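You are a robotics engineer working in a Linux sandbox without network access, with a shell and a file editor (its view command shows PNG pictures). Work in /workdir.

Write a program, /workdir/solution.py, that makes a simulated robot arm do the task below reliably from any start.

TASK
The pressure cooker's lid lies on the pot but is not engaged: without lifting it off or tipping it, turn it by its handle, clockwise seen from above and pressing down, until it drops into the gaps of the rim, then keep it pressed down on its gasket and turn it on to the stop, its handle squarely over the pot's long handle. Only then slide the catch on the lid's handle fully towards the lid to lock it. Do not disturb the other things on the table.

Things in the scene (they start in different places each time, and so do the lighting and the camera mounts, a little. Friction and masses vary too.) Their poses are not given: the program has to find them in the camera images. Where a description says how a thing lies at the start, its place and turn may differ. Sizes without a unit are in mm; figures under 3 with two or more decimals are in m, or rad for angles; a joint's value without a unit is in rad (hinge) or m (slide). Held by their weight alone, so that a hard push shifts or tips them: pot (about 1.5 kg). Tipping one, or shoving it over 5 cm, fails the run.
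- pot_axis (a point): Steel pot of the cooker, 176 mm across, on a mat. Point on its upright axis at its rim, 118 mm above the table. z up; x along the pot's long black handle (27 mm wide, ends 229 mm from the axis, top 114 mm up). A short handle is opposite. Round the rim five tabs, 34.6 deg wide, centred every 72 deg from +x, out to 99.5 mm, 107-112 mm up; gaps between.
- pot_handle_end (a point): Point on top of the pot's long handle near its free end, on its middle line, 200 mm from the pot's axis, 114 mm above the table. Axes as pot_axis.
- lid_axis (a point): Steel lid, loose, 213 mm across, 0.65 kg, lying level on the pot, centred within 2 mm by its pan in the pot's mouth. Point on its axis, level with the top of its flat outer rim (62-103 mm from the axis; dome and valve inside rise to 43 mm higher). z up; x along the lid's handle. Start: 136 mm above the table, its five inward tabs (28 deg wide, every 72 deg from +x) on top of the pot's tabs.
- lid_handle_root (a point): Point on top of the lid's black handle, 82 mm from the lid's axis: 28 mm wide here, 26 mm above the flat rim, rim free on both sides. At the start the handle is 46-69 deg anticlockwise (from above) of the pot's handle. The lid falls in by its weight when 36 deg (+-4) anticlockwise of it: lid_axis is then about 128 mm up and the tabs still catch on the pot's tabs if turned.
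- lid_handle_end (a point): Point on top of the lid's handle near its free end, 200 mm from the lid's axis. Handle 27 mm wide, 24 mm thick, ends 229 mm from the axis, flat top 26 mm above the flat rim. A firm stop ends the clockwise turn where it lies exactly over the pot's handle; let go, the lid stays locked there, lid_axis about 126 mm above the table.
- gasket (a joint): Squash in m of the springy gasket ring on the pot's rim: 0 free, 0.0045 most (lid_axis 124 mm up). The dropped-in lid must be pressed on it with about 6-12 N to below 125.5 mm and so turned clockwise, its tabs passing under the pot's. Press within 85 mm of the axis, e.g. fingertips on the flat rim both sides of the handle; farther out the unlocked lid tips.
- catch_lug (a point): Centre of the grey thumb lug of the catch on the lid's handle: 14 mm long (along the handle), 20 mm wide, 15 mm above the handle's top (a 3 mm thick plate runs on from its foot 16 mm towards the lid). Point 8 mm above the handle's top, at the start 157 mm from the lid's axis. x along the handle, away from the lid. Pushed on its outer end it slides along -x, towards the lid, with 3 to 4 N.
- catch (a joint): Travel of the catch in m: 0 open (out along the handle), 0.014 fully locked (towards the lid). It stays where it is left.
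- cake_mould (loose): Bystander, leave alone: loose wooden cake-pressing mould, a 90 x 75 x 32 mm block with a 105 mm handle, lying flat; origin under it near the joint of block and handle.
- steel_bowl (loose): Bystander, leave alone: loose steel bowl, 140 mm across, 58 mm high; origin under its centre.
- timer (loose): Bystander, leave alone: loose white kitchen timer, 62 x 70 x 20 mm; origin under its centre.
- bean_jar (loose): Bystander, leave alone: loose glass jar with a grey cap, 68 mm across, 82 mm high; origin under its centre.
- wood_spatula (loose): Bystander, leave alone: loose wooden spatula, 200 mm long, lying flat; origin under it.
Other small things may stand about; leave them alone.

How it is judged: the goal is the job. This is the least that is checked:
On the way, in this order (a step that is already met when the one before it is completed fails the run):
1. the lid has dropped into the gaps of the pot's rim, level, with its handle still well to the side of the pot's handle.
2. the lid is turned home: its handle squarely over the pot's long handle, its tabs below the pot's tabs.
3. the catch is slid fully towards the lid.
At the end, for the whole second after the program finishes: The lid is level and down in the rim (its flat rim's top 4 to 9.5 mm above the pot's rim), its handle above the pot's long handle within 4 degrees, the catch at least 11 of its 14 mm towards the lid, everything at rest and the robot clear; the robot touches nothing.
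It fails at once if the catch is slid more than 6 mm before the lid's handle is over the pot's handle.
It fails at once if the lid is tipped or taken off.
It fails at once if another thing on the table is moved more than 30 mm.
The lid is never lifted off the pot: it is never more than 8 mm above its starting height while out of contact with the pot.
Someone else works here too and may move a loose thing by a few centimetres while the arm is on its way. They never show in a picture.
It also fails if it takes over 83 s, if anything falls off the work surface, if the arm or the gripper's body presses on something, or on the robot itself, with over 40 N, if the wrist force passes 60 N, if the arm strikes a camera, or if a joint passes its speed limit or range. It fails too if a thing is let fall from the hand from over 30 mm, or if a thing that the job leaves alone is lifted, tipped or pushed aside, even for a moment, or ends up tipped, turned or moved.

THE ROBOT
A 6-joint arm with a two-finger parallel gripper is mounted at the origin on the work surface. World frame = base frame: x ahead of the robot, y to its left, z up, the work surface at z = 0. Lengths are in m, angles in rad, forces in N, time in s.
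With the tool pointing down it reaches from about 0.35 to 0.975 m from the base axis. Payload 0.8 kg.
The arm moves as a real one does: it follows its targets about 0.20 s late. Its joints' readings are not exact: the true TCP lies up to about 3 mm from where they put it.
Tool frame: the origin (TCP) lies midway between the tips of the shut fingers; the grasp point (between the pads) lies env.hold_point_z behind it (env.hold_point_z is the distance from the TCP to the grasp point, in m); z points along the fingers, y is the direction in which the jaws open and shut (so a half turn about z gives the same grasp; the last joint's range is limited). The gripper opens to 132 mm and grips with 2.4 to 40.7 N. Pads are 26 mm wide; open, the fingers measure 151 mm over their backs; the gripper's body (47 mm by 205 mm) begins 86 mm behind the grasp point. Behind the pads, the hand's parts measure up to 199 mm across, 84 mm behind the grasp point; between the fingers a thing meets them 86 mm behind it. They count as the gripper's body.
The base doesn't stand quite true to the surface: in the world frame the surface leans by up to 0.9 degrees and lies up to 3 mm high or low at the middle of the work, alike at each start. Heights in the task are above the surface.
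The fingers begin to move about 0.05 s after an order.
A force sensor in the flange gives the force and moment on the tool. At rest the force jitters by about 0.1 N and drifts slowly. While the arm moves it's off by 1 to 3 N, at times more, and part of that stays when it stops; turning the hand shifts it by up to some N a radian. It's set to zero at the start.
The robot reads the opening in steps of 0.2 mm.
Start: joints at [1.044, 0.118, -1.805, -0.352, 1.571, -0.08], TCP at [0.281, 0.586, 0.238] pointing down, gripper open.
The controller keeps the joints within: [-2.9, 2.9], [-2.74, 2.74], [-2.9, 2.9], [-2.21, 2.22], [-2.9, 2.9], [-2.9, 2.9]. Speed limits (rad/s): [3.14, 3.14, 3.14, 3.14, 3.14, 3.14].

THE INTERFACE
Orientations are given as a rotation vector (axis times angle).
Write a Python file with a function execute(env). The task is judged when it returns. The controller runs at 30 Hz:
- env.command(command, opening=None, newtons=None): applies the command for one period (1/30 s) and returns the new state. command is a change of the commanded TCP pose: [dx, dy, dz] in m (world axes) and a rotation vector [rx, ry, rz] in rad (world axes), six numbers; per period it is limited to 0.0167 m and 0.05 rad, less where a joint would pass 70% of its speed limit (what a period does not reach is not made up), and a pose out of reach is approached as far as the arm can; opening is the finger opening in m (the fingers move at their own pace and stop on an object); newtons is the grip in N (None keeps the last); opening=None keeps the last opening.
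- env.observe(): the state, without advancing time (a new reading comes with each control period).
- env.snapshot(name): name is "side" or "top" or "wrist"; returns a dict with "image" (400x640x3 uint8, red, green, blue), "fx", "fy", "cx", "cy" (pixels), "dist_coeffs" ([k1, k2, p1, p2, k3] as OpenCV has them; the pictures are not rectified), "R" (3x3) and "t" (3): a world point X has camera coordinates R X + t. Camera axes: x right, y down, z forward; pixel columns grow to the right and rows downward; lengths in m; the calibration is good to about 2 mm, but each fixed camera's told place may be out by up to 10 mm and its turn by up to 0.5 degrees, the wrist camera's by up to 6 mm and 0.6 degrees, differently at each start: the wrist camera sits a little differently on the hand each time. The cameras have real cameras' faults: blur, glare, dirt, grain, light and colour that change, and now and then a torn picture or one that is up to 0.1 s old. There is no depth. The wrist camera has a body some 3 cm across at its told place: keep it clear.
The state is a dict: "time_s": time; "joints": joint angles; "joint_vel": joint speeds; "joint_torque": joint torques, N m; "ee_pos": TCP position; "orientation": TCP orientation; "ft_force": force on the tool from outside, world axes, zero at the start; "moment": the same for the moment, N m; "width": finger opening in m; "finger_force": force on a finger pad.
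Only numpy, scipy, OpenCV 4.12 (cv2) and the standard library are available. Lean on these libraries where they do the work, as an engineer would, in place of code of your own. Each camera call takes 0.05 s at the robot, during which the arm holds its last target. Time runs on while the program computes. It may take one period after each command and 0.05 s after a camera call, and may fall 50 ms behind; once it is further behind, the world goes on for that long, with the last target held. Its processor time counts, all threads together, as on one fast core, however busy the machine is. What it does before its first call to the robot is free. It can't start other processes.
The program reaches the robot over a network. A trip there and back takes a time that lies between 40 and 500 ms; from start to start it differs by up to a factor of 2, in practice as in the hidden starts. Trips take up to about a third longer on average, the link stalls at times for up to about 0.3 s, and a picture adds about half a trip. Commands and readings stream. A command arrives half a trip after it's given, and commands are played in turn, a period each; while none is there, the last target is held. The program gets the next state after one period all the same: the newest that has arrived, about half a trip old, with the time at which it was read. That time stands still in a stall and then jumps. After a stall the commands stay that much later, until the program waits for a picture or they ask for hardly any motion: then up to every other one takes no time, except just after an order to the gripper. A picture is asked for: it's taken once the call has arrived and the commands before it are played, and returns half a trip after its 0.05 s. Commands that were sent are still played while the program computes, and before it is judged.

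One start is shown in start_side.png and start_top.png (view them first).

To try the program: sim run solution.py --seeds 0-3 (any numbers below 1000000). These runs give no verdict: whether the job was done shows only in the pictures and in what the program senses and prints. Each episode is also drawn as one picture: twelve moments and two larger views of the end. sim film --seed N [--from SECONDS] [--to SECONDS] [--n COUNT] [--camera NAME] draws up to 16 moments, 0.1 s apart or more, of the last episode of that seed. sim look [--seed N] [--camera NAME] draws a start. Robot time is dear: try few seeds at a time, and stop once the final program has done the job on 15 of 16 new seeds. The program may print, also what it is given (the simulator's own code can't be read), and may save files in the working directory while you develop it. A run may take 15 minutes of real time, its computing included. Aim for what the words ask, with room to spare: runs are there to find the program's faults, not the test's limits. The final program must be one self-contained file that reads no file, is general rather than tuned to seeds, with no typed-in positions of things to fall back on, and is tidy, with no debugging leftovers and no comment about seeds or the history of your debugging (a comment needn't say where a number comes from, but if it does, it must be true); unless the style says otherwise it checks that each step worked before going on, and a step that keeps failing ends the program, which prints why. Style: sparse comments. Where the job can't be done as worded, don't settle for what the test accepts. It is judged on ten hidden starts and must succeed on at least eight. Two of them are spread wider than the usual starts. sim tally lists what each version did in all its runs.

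View /workdir/start_side.png

View /workdir/start_top.png

```bash
cd /workdir; ls -la; sim --help; python3 -V; nproc
```

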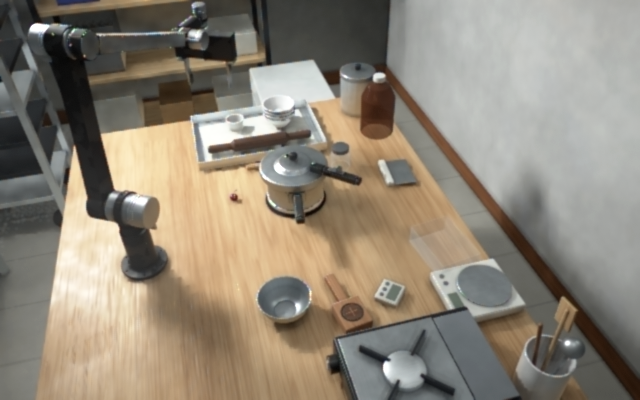

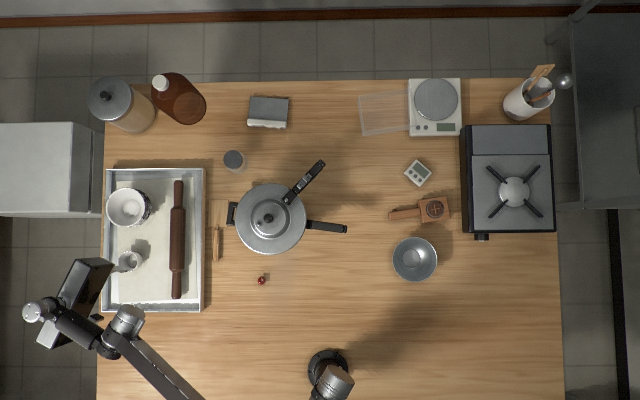

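```text
total 648
drwxr-xr-x  3 agent agent   4096 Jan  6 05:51 .
drwxr-xr-x 23 root  root    4096 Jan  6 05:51 ..
drwxr-xr-x  2 agent agent   4096 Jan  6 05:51 pics
-rw-r--r--  1 agent agent 300049 Jan  1  1970 start_side.png
-rw-r--r--  1 agent agent 347631 Jan  1  1970 start_top.png
usage: sim [-h] {run,look,film,tally} ...

positional arguments:
  {run,look,film,tally}

options:
  -h, --help            show this help message and exit
Python 3.13.15
4
```

```bash
cd /workdir; sim run --help; sim look --help; sim film --help; for s in 1 2 3 4 5 6; do sim look --seed $s --camera top; done; sim look --seed 1 --camera wrist; ls pics; python3 -c "import matplotlib" 
```

```text
usage: sim run [-h] [--seeds SEEDS] [--film] program

positional arguments:
  program

options:
  -h, --help     show this help message and exit
  --seeds SEEDS
  --film
usage: sim look [-h] [--seed SEED] [--camera CAMERA]

options:
  -h, --help       show this help message and exit
  --seed SEED
  --camera CAMERA
usage: sim film [-h] [--seed SEED] [--from START] [--to STOP] [--n N]
                [--camera CAMERA]

options:
  -h, --help       show this help message and exit
  --seed SEED
  --from START
  --to STOP
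  --n N
  --camera CAMERA
picture: /workdir/pics/look_1.png
picture: /workdir/pics/look_2.png
picture: /workdir/pics/look_3.png
picture: /workdir/pics/look_4.png
picture: /workdir/pics/look_5.png
picture: /workdir/pics/look_6.png
picture: /workdir/pics/look_7.png
look_1.png
look_2.png
look_3.png
look_4.png
look_5.png
look_6.png
look_7.png
Traceback (most recent call last):
  File "<string>", line 1, in <module>
    import matplotlib
ModuleNotFoundError: No module named 'matplotlib'
```

```bash
cd /workdir; python3 -c "
import cv2,numpy as np
I=[cv2.imread(f'pics/look_{i}.png') for i in range(1,8)]
print([i.shape for i in I])
cv2.imwrite('m.png',np.vstack([np.hstack(I[0:2]),np.hstack(I[2:4]),np.hstack(I[4:6])]))"
```

View /workdir/m.png

View /workdir/pics/look_7.png

```text
[(400, 640, 3), (400, 640, 3), (400, 640, 3), (400, 640, 3), (400, 640, 3), (400, 640, 3), (400, 640, 3)]
```

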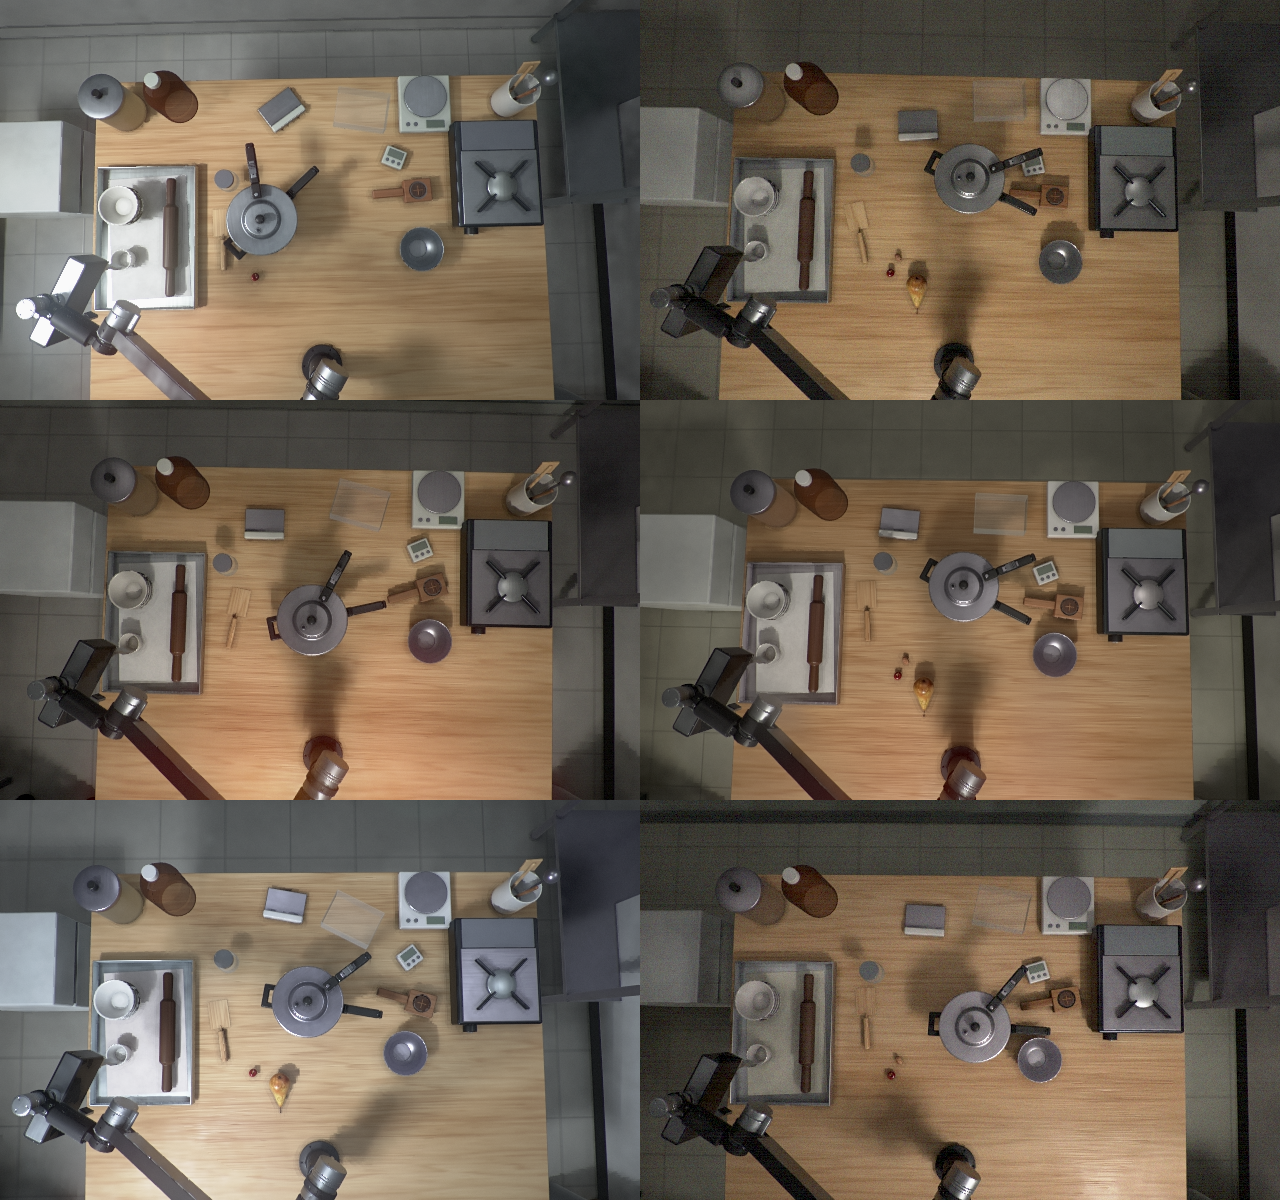

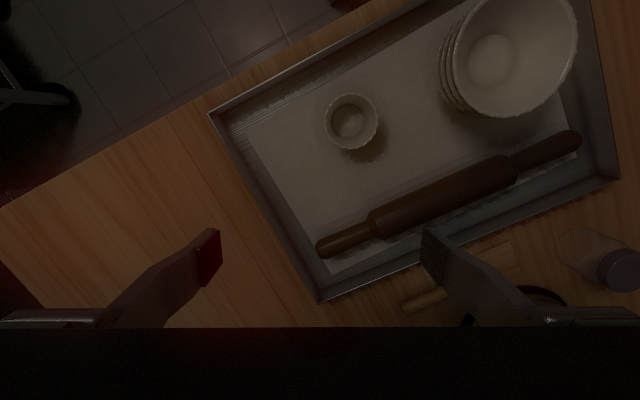

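```bash
cd /workdir; mkdir -p data; cat > probe.py <<'E'
import numpy as np, pickle, time
from scipy.spatial.transform import Rotation as Ro
def execute(env):
    np.set_printoptions(precision=4,suppress=True)
    s=env.observe(); d={n:env.snapshot(n) for n in ('top','side','wrist')}
    d['s']=s
    print(s, env.hold_point_z)
    for n in ('top','side','wrist'):
        c=d[n]; print(n,{k:v for k,v in c.items() if k!='image'}, -np.array(c['R']).T@c['t'])
    Rt=Ro.from_rotvec(s['orientation']).as_matrix(); c=d['wrist']
    print(Rt, Rt.T@(-np.array(c['R']).T@c['t']-s['ee_pos']), Rt.T@np.array(c['R']).T)
    print(env.observe()['time_s'])
    pickle.dump(d,open('data/start_%d.pkl'%(time.time()*1000%1e9),'wb'))
E
time sim run probe.py --seeds 0-0; sim run probe.py --seeds 7-17 > /dev/null; ls data
```

```text
seed 0: ran (1.9 s)
  peaks (forces smoothed over 0.04 s; joint_speed as a share of its limit): {'wrist_N': 2.82, 'joint_speed': 0.04}
  printed:
    {'time_s': 0.0, 'joints': array([ 1.0414,  0.1251, -1.8162, -0.3388,  1.5677, -0.0802]), 'joint_vel': array([-0.0005, -0.0265,  0.0931, -0.0991,  0.0073,  0.0003]), 'joint_torque': array([  0.0831, -12.0561,  10.447 ,  -1.7581,  -0.0022,   0.0048]), 'ee_pos': array([0.2793, 0.5786, 0.2249]), 'orientation': array([ 2.6454,  1.6615, -0.0418]), 'ft_force': array([0., 0., 0.]), 'moment': array([-0.0001, -0.0012,  0.0007]), 'finger_force': 0.0, 'width': 0.132406} 0.0115
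    top {'fx': 386.4222222222222, 'fy': 386.5611111111111, 'cx': 321.1, 'cy': 199.57777777777778, 'dist_coeffs': array([ 0.0087, -0.0566, -0.0003,  0.0001,  0.0376]), 'R': array([[-0.0102, -0.9999,  0.0046],
           [-0.9974,  0.0099, -0.0709],
           [ 0.0709, -0.0053, -0.9975]]), 't': array([-0.0093,  0.5305,  1.2238])} [ 0.4423 -0.008   1.2584]
    side {'fx': 534.53, 'fy': 534.53, 'cx': 319.5, 'cy': 199.5, 'dist_coeffs': array([0., 0., 0., 0., 0.]), 'R': array([[ 0.9729, -0.2311,  0.0085],
           [-0.1418, -0.6253, -0.7674],
           [ 0.1827,  0.7453, -0.6412]]), 't': array([-0.5083,  0.1566,  1.524 ])} [ 0.2383 -1.1554  1.1016]
    wrist {'fx': 268.5133333333333, 'fy': 268.5133333333333, 'cx': 319.5, 'cy': 199.5, 'dist_coeffs': array([0., 0., 0., 0., 0.]), 'R': array([[ 0.9011, -0.4336,  0.0015],
           [-0.416 , -0.8635,  0.285 ],
           [-0.1223, -0.2575, -0.9585]]), 't': array([0.0038, 0.5792, 0.5801])} [0.3085 0.6512 0.3909]
    [[ 0.434   0.9008 -0.0134]
     [ 0.9003 -0.4342 -0.029 ]
     [-0.0319  0.0005 -0.9995]] [ 0.0727 -0.0052 -0.1684] [[ 0.0006 -0.9671 -0.2543]
     [ 1.      0.0003  0.0011]
     [-0.001  -0.2543  0.9671]]
    0.5583
1 run
start_214847426.pkl
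start_214864291.pkl
start_214864523.pkl
start_214864642.pkl
start_214864991.pkl
start_214880290.pkl
start_214881786.pkl
start_214882318.pkl
start_214883583.pkl
start_214896028.pkl
start_214899061.pkl
start_214899088.pkl

real	0m14.084s
user	0m0.058s
sys	0m0.023s
```

```bash
cd /workdir; cat > vis0.py <<'E'
import numpy as np, cv2
from scipy import ndimage
LID_R=0.1065; LID_Z=0.136; LID_HANDLE_Z=0.162; POT_HANDLE_Z=0.114
def project(shot, pts):
    pts=np.asarray(pts,float)
    c=pts.reshape(-1,3)@np.asarray(shot['R']).T+shot['t']
    x,y=c[:,0]/c[:,2],c[:,1]/c[:,2]
    k1,k2,p1,p2,k3=shot['dist_coeffs']
    r2=x*x+y*y; f=1+r2*(k1+r2*(k2+r2*k3))
    u=shot['fx']*(x*f+2*p1*x*y+p2*(r2+2*x*x))+shot['cx']
    v=shot['fy']*(y*f+2*p2*x*y+p1*(r2+2*y*y))+shot['cy']
    return np.stack([u,v],-1).reshape(pts.shape[:-1]+(2,))
def sample(img,uv):
    uv=uv.astype(np.float32)
    return cv2.remap(img,uv[...,0],uv[...,1],cv2.INTER_LINEAR,borderMode=cv2.BORDER_REPLICATE)
def log_image(shot,blur=0.8):
    return np.log(cv2.GaussianBlur(shot['image'].astype(np.float32),(0,0),blur)+8)
def bar(centre,angle,along,across,z):
    a=np.asarray(angle)[...,None]
    al,ac=[g.ravel() for g in np.meshgrid(along,across)]
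    x=centre[0]+al*np.cos(a)-ac*np.sin(a); y=centre[1]+al*np.sin(a)+ac*np.cos(a)
    return np.stack([x,y,np.full_like(x,z)],-1)
def survey(shot):
    img=log_image(shot); step=0.003
    xs,ys=np.arange(0.15,0.95,step),np.arange(-0.55,0.55,step)
    X,Y=np.meshgrid(xs,ys,indexing='ij')
    flat=sample(img,project(shot,np.stack([X,Y,np.full_like(X,LID_Z)],-1)))
    warm=flat[...,0]-flat[...,2]
    gx,gy=cv2.Sobel(warm,-1,0,1)/8,cv2.Sobel(warm,-1,1,0)/8
    n=np.hypot(gx,gy)+0.03
    k=np.arange(-40,41)*step; kx,ky=np.meshgrid(k,k,indexing='ij'); kr=np.hypot(kx,ky)+1e-9
    ring=np.exp(-0.5*((kr-LID_R)/0.003)**2); ring/=ring.sum()
    score=cv2.filter2D(gx/n,-1,ring*kx/kr)+cv2.filter2D(gy/n,-1,ring*ky/kr)
    i,j=np.unravel_index(score.argmax(),score.shape)
    c=np.array([xs[i],ys[j]])
    s2=score.copy(); s2[np.hypot(X-c[0],Y-c[1])<0.05]=0
    grey=img[...,0]
    ang=np.radians(np.arange(360.))
    def dark(z):
        al=np.linspace(0.125,0.22,20)
        v=[sample(grey,project(shot,bar(c,ang,al,ac,z))) for ac in ([-.009,0,.009],[-.022],[.022])]
        return np.minimum(v[1].mean(1),v[2].mean(1))-v[0].mean(1)
    lid,pot=dark(LID_HANDLE_Z),dark(POT_HANDLE_Z)
    gaps=np.arange(40,76)
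    pair=np.stack([pot+np.roll(lid,-g) for g in gaps])
    g,p=np.unravel_index(pair.argmax(),pair.shape)
    return c,ang[p],ang[p]+np.radians(gaps[g]),(score.max(),s2.max(),pot[p],lid[(p+gaps[g])%360])
if __name__=='__main__':
    import glob,pickle,time
    T=[]
    for f in sorted(glob.glob('data/start*')):
        d=pickle.load(open(f,'rb')); s=d['top']; t=time.time()
        c,p,l,q=survey(s); print(c,np.degrees([p,l,l-p]),np.round(q,2),round(time.time()-t,3),d['s']['ee_pos'])
        im=cv2.resize(s['image'][...,::-1],None,fx=2,fy=2)
        a=np.linspace(0,6.28,40)
        P=np.vstack([np.c_[c[0]+LID_R*np.cos(a),c[1]+LID_R*np.sin(a),a*0+LID_Z],bar(c,p,np.linspace(.11,.229,8),[-.0135,.0135],POT_HANDLE_Z),bar(c,l,np.linspace(.11,.229,8),[-.0135,.0135],LID_HANDLE_Z)])
        for u in project(s,P)*2+.5: cv2.circle(im,tuple(np.round(u).astype(int)),1,(0,255,0),-1)
        T.append(im[220:600,400:860])
    cv2.imwrite('m.png',np.vstack([np.hstack(T[i:i+4]) for i in (0,4,8)]))
E
python3 vis0.py
```

View /workdir/m.png

```text
[ 0.585 -0.04 ] [238. 301.  63.] [0.68 0.23 0.66 0.73] 0.101 [0.27934212 0.57856425 0.22492203]
[0.528 0.041] [300. 354.  54.] [0.74 0.24 1.02 0.52] 0.074 [0.27933607 0.57856134 0.22491379]
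[ 0.492 -0.019] [249. 313.  64.] [0.73 0.24 0.91 0.71] 0.072 [0.27933805 0.5785636  0.22491377]
[0.48  0.179] [255. 320.  65.] [0.72 0.23 0.97 0.84] 0.079 [0.27934089 0.57856442 0.22491725]
[0.501 0.068] [299. 366.  67.] [0.68 0.24 0.72 0.55] 0.062 [0.27933723 0.57856521 0.22492285]
[0.567 0.14 ] [258. 304.  46.] [0.68 0.24 0.84 0.49] 0.069 [0.27933791 0.57856458 0.2249192 ]
[0.588 0.155] [251. 299.  48.] [0.7  0.22 0.98 0.5 ] 0.086 [0.27933608 0.57856477 0.22491571]
[0.555 0.101] [239. 288.  49.] [0.57 0.23 0.57 0.5 ] 0.079 [0.2793356  0.57856555 0.22491597]
[0.486 0.095] [306. 368.  62.] [0.7  0.23 0.55 0.57] 0.068 [0.27933721 0.57856083 0.22491079]
[0.54  0.173] [241. 294.  53.] [0.67 0.24 0.74 0.34] 0.076 [0.27934072 0.5785611  0.2249157 ]
[ 0.444 -0.055] [265. 327.  62.] [0.71 0.24 0.24 0.84] 0.075 [0.2793385  0.57856203 0.22491593]
[0.441 0.062] [265. 330.  65.] [0.69 0.23 0.77 0.43] 0.075 [0.2793384  0.57856631 0.22491704]
```

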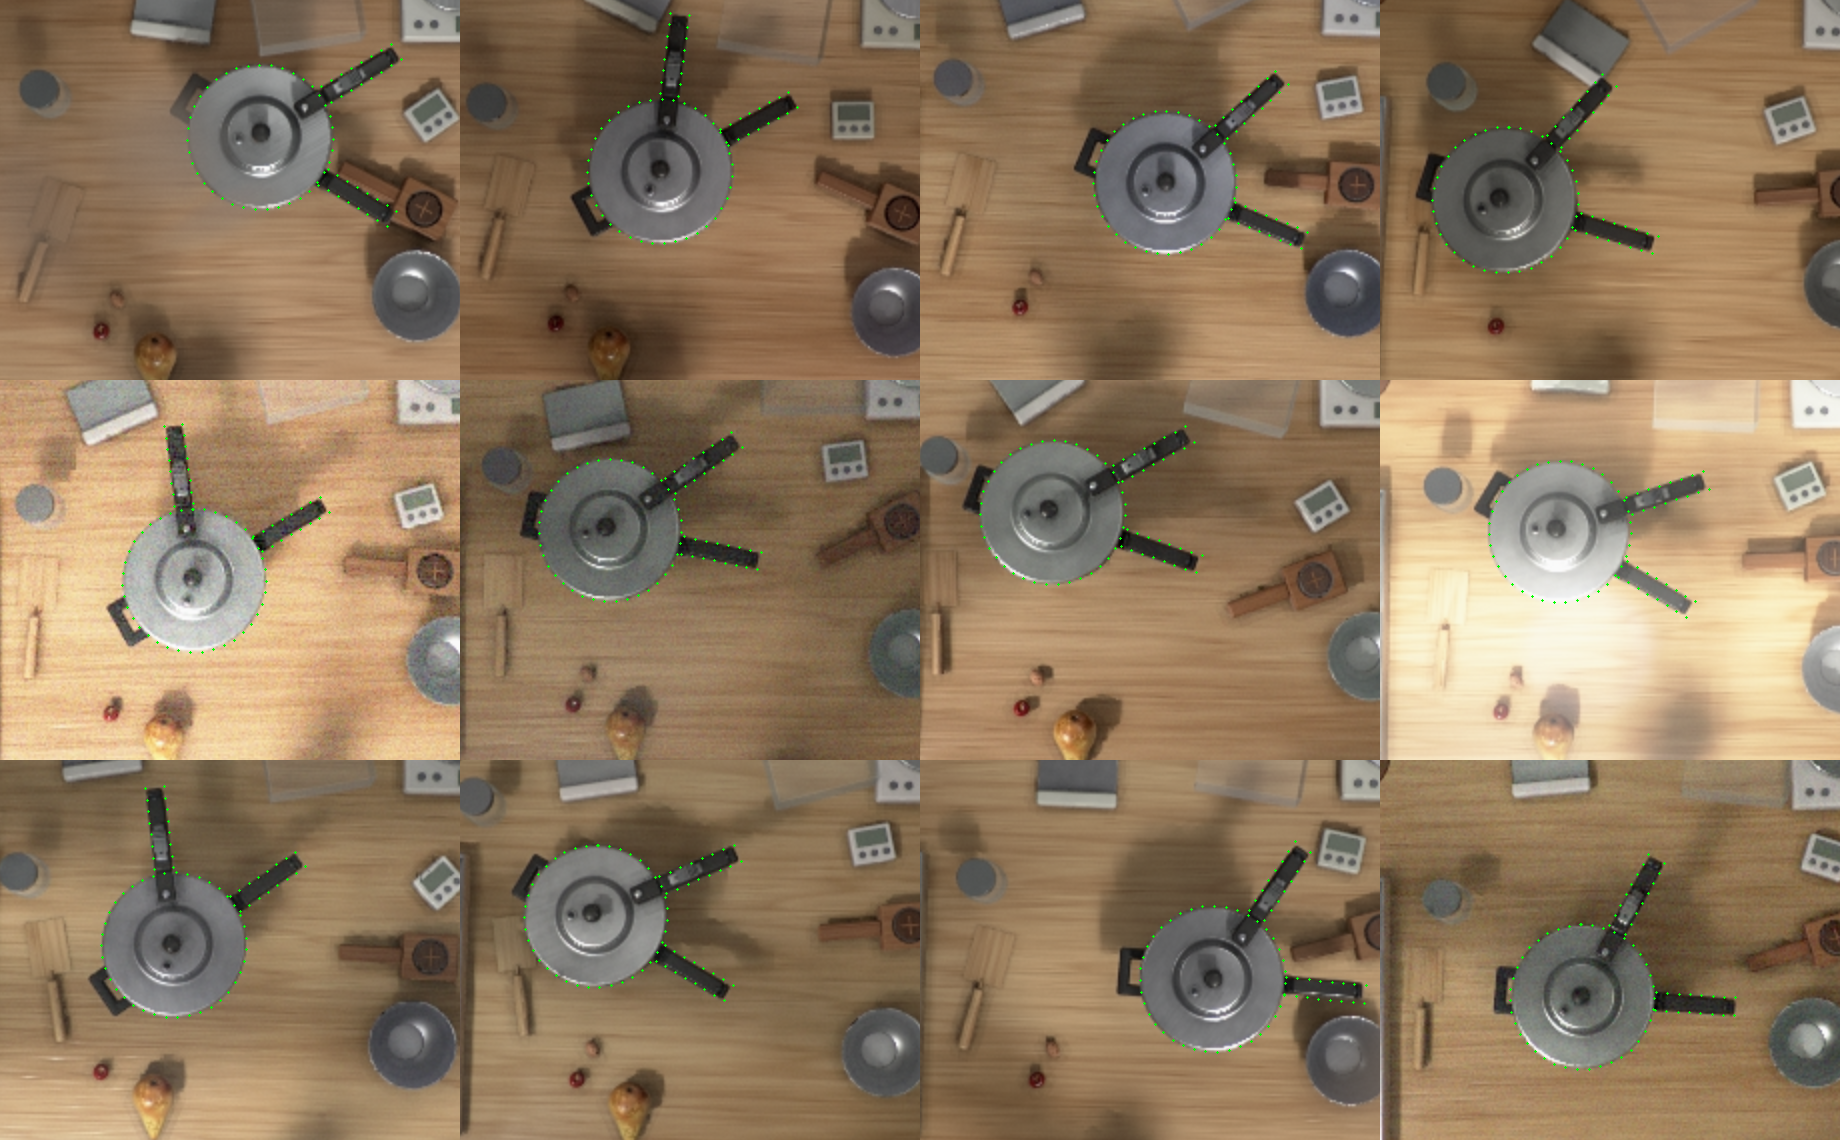

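```bash
cd /workdir; (sed '/^if __name__/,$d' vis0.py; cat <<'E'
import pickle,time
from scipy.spatial.transform import Rotation as Ro
def down(yaw): return Ro.from_euler('z',yaw)*Ro.from_euler('x',np.pi)
class Arm:
    def __init__(s,env):
        s.env=env; s.log=[]
        s.s=env.observe(); s.p=np.array(s.s['ee_pos']); s.R=Ro.from_rotvec(s.s['orientation'])
        s.hold(20)
    def step(s,p,R,**k):
        s.s=s.env.command(np.r_[p-s.p,(R*s.R.inv()).as_rotvec()],**k); s.p=np.array(p); s.R=R
        s.log.append((s.p,R.as_rotvec(),s.s))
    def hold(s,n,**k):
        for _ in range(n): s.step(s.p,s.R,**k)
    def move(s,p,R,v=0.25,w=0.9):
        p0,R0=s.p,s.R; r=(R*R0.inv()).as_rotvec()
        n=int(30*1.5*max(np.linalg.norm(p-p0)/v,np.linalg.norm(r)/w,0.3))
        for i in range(1,n+1):
            u=i/n; u=u*u*(3-2*u); s.step(p0+(p-p0)*u,Ro.from_rotvec(r*u)*R0)
    def rep(s,t):
        print(t,round(s.s['time_s'],2),1000*(s.s['ee_pos']-s.p),np.degrees((Ro.from_rotvec(s.s['orientation'])*s.R.inv()).as_rotvec()),s.s['ft_force'],s.s['moment'],s.s['joints'])
def execute(env):
    np.set_printoptions(precision=2,suppress=True,linewidth=200)
    c,pa,la,q=survey(env.snapshot('top')); a=Arm(env); a.rep('start')
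    la=(la+np.pi)%(2*np.pi)-np.pi
    e=lambda t:np.array([np.cos(t),np.sin(t),0]); C=np.r_[c,0]
    shots=[]
    a.move(a.p+[0,0,.07],a.R)
    for r,z,y in [(0.03,.27,la+np.pi/2),(0.03,.27,la),(0.03,.27,la-np.pi/2),(0.08,.20,la)]:
        a.move(C+r*e(la)+[0,0,z],down(y))
        for i in range(3): a.hold(12); a.rep('v')
        shots.append((env.snapshot('wrist'),a.s))
    a.hold(30,opening=0.034); shots.append((env.snapshot('wrist'),a.s))
    a.hold(30,opening=0.0); shots.append((env.snapshot('wrist'),a.s)); shots.append((env.snapshot('side'),a.s))
    pickle.dump((c,pa,la,shots,a.log),open('data/w_%d.pkl'%(time.time()*1000%1e9),'wb'))
E
) > probe.py; sim run probe.py --seeds 0-2
python3 -c "
import glob,pickle,cv2,numpy as np
for i,f in enumerate(sorted(glob.glob('data/w_*'))):
    S=[s['image'][...,::-1] for s,_ in pickle.load(open(f,'rb'))[3]]
    cv2.imwrite(f'm{i}.png',np.vstack([np.hstack(S[:3]),np.hstack(S[3:6])]))"
```

View /workdir/m0.png

View /workdir/m1.png

```text
seed 0: ran (22.81 s)
  peaks (forces smoothed over 0.04 s; joint_speed as a share of its limit): {'wrist_N': 2.97, 'joint_speed': 0.3}
  printed:
    start 0.81 [1.43 2.33 3.84] [ 0.48 -0.3  -0.  ] [-0.63 -0.45 -0.91] [-0.02  0.03  0.02] [ 1.04  0.13 -1.82 -0.34  1.57 -0.08]
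    v 5.94 [ 2.98 11.08 18.22] [ 1.28 -2.16  0.18] [ 3.1  -1.65 -1.35] [-0.12 -0.06 -0.05] [-0.19 -0.04 -1.86 -0.29  1.6  -0.73]
    v 6.33 [ 3.14 10.63 18.22] [ 1.28 -2.17  0.15] [ 3.26 -1.46 -1.4 ] [-0.1  -0.07 -0.02] [-0.19 -0.04 -1.86 -0.29  1.6  -0.73]
    v 6.74 [ 3.15 10.54 18.2 ] [ 1.28 -2.16  0.14] [ 3.04 -1.17 -1.22] [-0.11 -0.07 -0.04] [-0.19 -0.04 -1.86 -0.29  1.6  -0.73]
    v 9.93 [ 3.34 10.34 18.3 ] [-2.01 -1.35  0.11] [  2.76 -12.24  -0.25] [-0.45 -0.07 -0.14] [-0.17 -0.03 -1.86 -0.29  1.54  0.86]
    v 10.33 [ 3.21 10.79 18.21] [-2.14 -1.28  0.13] [  3.24 -12.17  -0.36] [-0.43 -0.08 -0.13] [-0.16 -0.03 -1.86 -0.28  1.54  0.86]
    v 10.73 [ 3.17 10.69 18.21] [-2.16 -1.27  0.13] [  3.03 -12.21  -0.55] [-0.42 -0.07 -0.13] [-0.16 -0.03 -1.86 -0.28  1.54  0.86]
    v 13.93 [ 3.23 11.07 18.21] [-1.31  2.16  0.33] [ -6.53 -11.66  -0.28] [-0.42  0.23 -0.08] [-0.16 -0.   -1.81 -0.2   1.54  2.43]
    v 14.32 [ 3.14 10.35 18.19] [-1.27  2.16  0.13] [ -6.68 -10.97  -0.69] [-0.39  0.23 -0.09] [-0.17 -0.   -1.81 -0.2   1.54  2.43]
    v 14.72 [ 3.14 10.37 18.19] [-1.27  2.16  0.13] [ -7.01 -11.2   -0.63] [-0.4   0.23 -0.08] [-0.17 -0.   -1.81 -0.2   1.54  2.43]
    v 17.92 [ 4.47 10.34 20.41] [-2.21 -1.42  0.13] [  3.31 -10.9   -0.88] [-0.4  -0.07 -0.1 ] [-0.22  0.1  -1.88 -0.44  1.54  0.8 ]
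    v 18.32 [ 3.26 10.49 18.42] [-2.17 -1.29  0.2 ] [  3.8  -11.85  -0.55] [-0.42 -0.09 -0.12] [-0.22  0.1  -1.89 -0.44  1.54  0.8 ]
    v 18.72 [ 3.15 10.5  18.25] [-2.16 -1.28  0.17] [  3.41 -11.61  -0.44] [-0.4  -0.07 -0.11] [-0.22  0.1  -1.89 -0.44  1.54  0.8 ]
seed 1: ran (20.83 s)
  peaks (forces smoothed over 0.04 s; joint_speed as a share of its limit): {'wrist_N': 2.82, 'joint_speed': 0.29}
  printed:
    start 0.78 [0.58 0.9  1.51] [ 0.19 -0.12  0.  ] [-0.68  0.29 -2.37] [-0.05  0.04  0.02] [ 1.04  0.13 -1.82 -0.34  1.57 -0.08]
    v 4.26 [ 2.93  9.92 19.13] [2.36 0.19 0.07] [ 1.46  1.74 -1.56] [-0.07  0.03 -0.03] [ 0.26 -0.21 -2.01 -0.23  1.61 -1.45]
    v 4.66 [ 3.2  10.33 18.2 ] [2.42 0.28 0.16] [ 0.86  1.72 -1.91] [-0.09  0.03 -0.01] [ 0.26 -0.21 -2.01 -0.23  1.61 -1.45]
    v 5.06 [ 3.22 10.37 18.2 ] [2.42 0.28 0.16] [ 1.06  2.01 -0.96] [-0.08  0.02 -0.  ] [ 0.26 -0.21 -2.01 -0.23  1.61 -1.45]
    v 8.21 [ 3.04  9.75 16.46] [ 0.33 -2.29  0.07] [-4.21 -0.37 -1.1 ] [-0.05  0.09 -0.02] [ 0.28 -0.23 -2.04 -0.28  1.57  0.14]
    v 8.6 [ 2.66 10.29 17.19] [ 0.31 -2.38  0.13] [-4.67 -0.46 -1.08] [-0.05  0.06 -0.01] [ 0.29 -0.23 -2.04 -0.28  1.56  0.14]
    v 9.01 [ 2.67 10.27 17.21] [ 0.31 -2.38  0.13] [-4.82 -0.76 -0.85] [-0.06  0.07 -0.  ] [ 0.29 -0.23 -2.04 -0.28  1.56  0.14]
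    v 12.16 [ 2.43 10.45 17.7 ] [-2.28 -0.3   0.21] [-6.61  4.95 -1.11] [ 0.01  0.06 -0.13] [ 0.3  -0.2  -2.   -0.22  1.53  1.73]
    v 12.56 [ 3.01 10.15 17.66] [-2.4  -0.3   0.12] [-6.89  5.04 -0.82] [-0.01  0.07 -0.13] [ 0.3  -0.2  -2.   -0.22  1.53  1.73]
    v 12.95 [ 2.9  10.45 17.69] [-2.42 -0.31  0.17] [-7.62  5.6  -0.04] [-0.01  0.05 -0.14] [ 0.3  -0.2  -2.   -0.22  1.53  1.73]
    v 16.11 [ 3.59 10.83 19.06] [ 0.31 -2.53  0.18] [-5.13 -1.76 -0.51] [-0.06  0.07 -0.03] [ 0.27 -0.05 -2.04 -0.46  1.56  0.13]
    v 16.51 [ 3.09 10.07 17.83] [ 0.31 -2.43  0.15] [-4.95 -1.21 -0.71] [-0.05  0.07 -0.02] [ 0.27 -0.05 -2.04 -0.46  1.56  0.13]
    v 16.91 [ 3.04 10.07 17.74] [ 0.31 -2.42  0.15] [-5.13 -1.03 -0.84] [-0.07  0.08 -0.02] [ 0.27 -0.05 -2.04 -0.46  1.56  0.13]
seed 2: ran (22.86 s)
  peaks (forces smoothed over 0.04 s; joint_speed as a share of its limit): {'wrist_N': 2.97, 'joint_speed': 0.3}
  printed:
    start 0.79 [0.97 1.58 2.58] [ 0.32 -0.2  -0.  ] [-0.33 -1.47 -1.34] [-0.03  0.04  0.  ] [ 1.04  0.13 -1.82 -0.34  1.57 -0.08]
    v 5.91 [ 2.98 11.07 18.22] [ 0.88 -2.35  0.18] [-1.21 -1.32 -0.34] [-0.06  0.06 -0.04] [-0.18 -0.04 -1.87 -0.3   1.59 -0.55]
    v 6.31 [ 3.14 10.62 18.22] [ 0.88 -2.35  0.15] [-1.45 -1.21 -0.71] [-0.06  0.05 -0.01] [-0.18 -0.04 -1.87 -0.3   1.59 -0.55]
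    v 6.7 [ 3.15 10.54 18.2 ] [ 0.88 -2.35  0.14] [-1.12 -1.62 -0.52] [-0.05  0.03 -0.01] [-0.18 -0.04 -1.87 -0.3   1.59 -0.55]
    v 9.91 [ 3.36 10.29 18.3 ] [-2.19 -0.95  0.1 ] [-3.4  -0.95 -1.29] [-0.03  0.01 -0.01] [-0.16 -0.03 -1.85 -0.28  1.54  1.04]
    v 10.3 [ 3.22 10.79 18.22] [-2.32 -0.89  0.13] [-3.12 -0.95 -1.6 ] [-0.02  0.01 -0.01] [-0.16 -0.03 -1.85 -0.28  1.53  1.05]
    v 10.71 [ 3.17 10.69 18.21] [-2.35 -0.88  0.13] [-2.86 -0.85 -1.67] [-0.02  0.01  0.  ] [-0.16 -0.03 -1.85 -0.28  1.53  1.05]
    v 13.92 [ 3.23 11.1  18.2 ] [-0.92  2.35  0.34] [-1.12  1.57 -1.7 ] [-0.08 -0.02 -0.01] [-0.16  0.   -1.8  -0.2   1.55  2.61]
    v 14.32 [ 3.15 10.36 18.18] [-0.88  2.35  0.13] [-1.45  2.06 -1.48] [-0.08  0.    0.03] [-0.16  0.   -1.8  -0.2   1.55  2.61]
    v 14.71 [ 3.15 10.38 18.19] [-0.88  2.35  0.13] [-1.26  2.03 -1.78] [-0.06 -0.01  0.01] [-0.16  0.   -1.8  -0.2   1.55  2.61]
    v 17.91 [ 5.06 10.31 21.54] [-2.42 -1.09 -0.01] [-3.5  -0.68 -0.76] [-0.03  0.03 -0.01] [-0.22  0.08 -1.89 -0.43  1.53  0.98]
    v 18.32 [ 3.33 10.49 18.53] [-2.36 -0.9   0.19] [-2.38 -0.06 -0.35] [-0.05  0.03 -0.01] [-0.23  0.08 -1.9  -0.44  1.53  0.98]
    v 18.72 [ 3.15 10.51 18.25] [-2.35 -0.88  0.19] [-2.88  0.05 -0.32] [-0.06  0.03 -0.02] [-0.23  0.08 -1.9  -0.44  1.53  0.98]
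seed 0 drawn, picture: /workdir/pics/film_15_0.png
seed 1 drawn, picture: /workdir/pics/film_15_1.png
seed 2 drawn, picture: /workdir/pics/film_15_2.png
3 run
```

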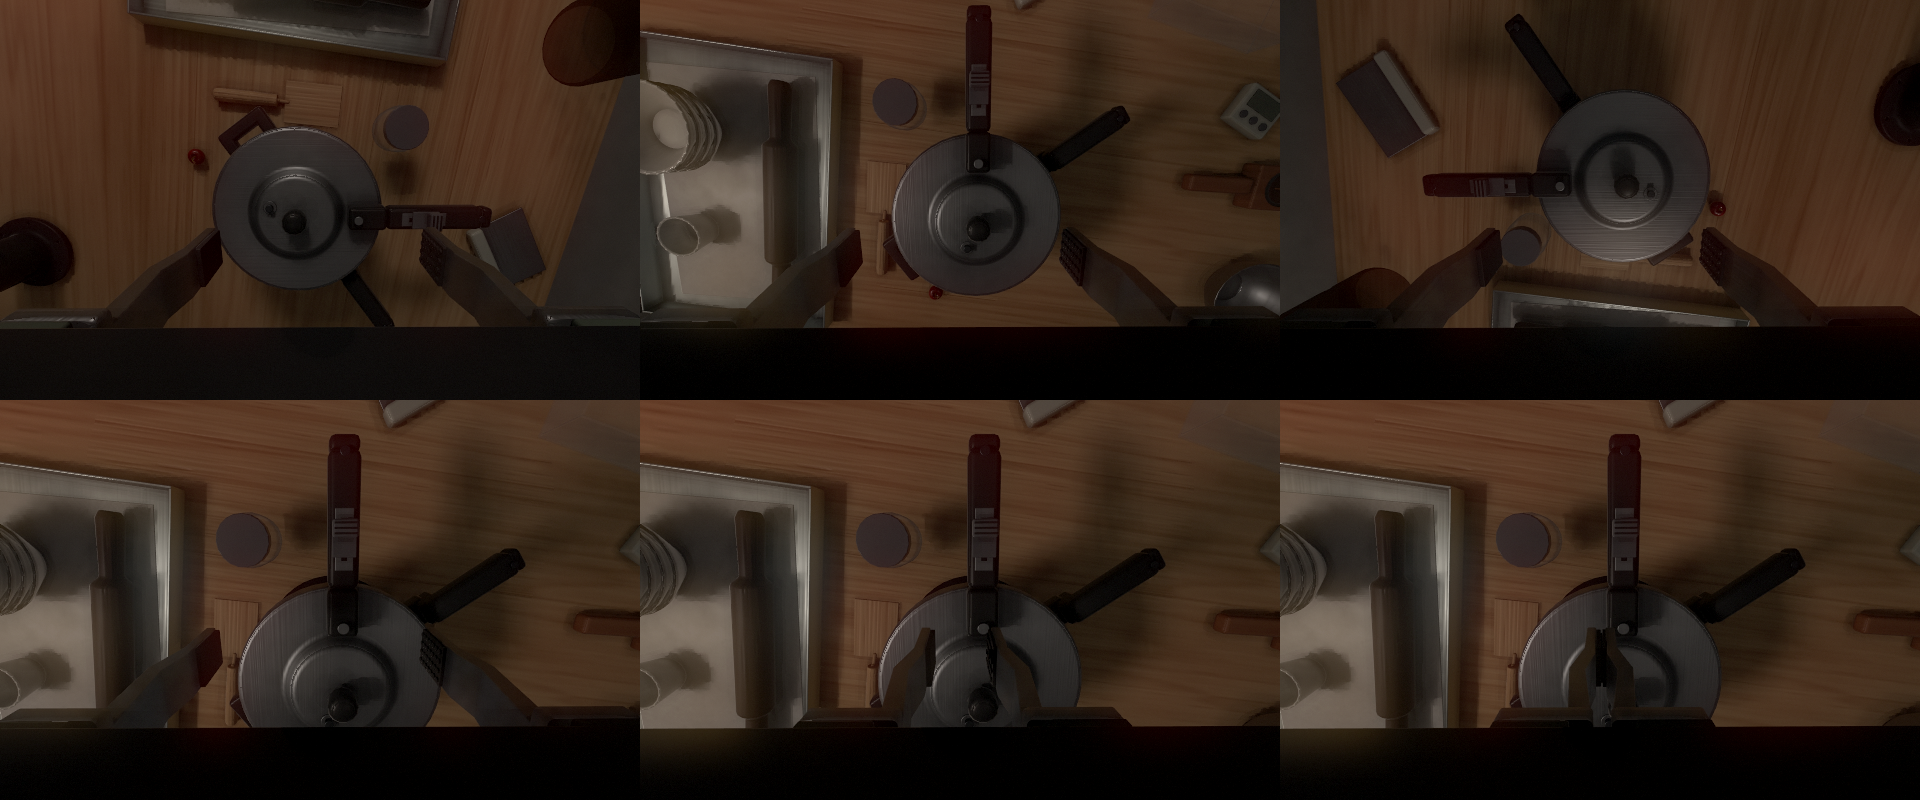

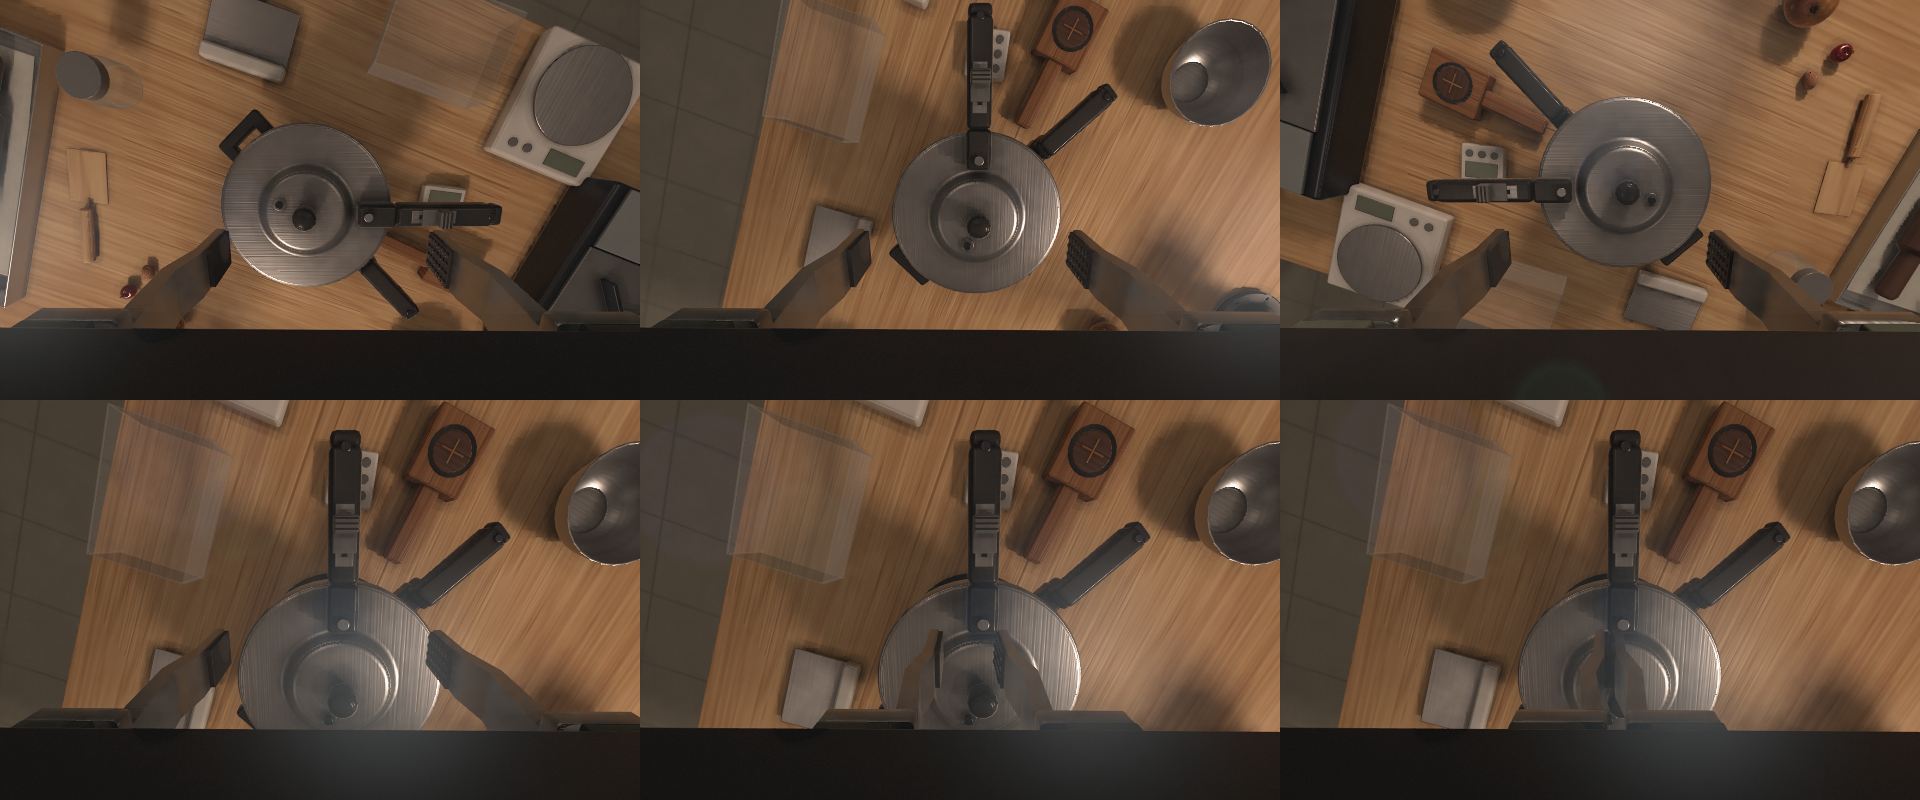

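```bash
cd /workdir; python3 -c "
import glob,pickle,cv2,numpy as np
from vis0 import *
T=[]
for i,f in enumerate(sorted(glob.glob('data/w_*'))):
    c,pa,la,S,log=pickle.load(open(f,'rb'))
    row=[]
    for k,(x0,y0) in ((3,(230,20)),(0,(205,90))):
        im=S[k][0]['image'][y0:y0+240,x0:x0+310,::-1].astype(float); im=np.clip(im/np.percentile(im,98),0,1)**.7*255
        row.append(cv2.resize(im.astype(np.uint8),None,fx=3,fy=3,interpolation=cv2.INTER_CUBIC))
    T.append(np.hstack(row))
cv2.imwrite('m.png',np.vstack(T[1:]))"
```

View /workdir/m.png

View /workdir/pics/film_15_0.png

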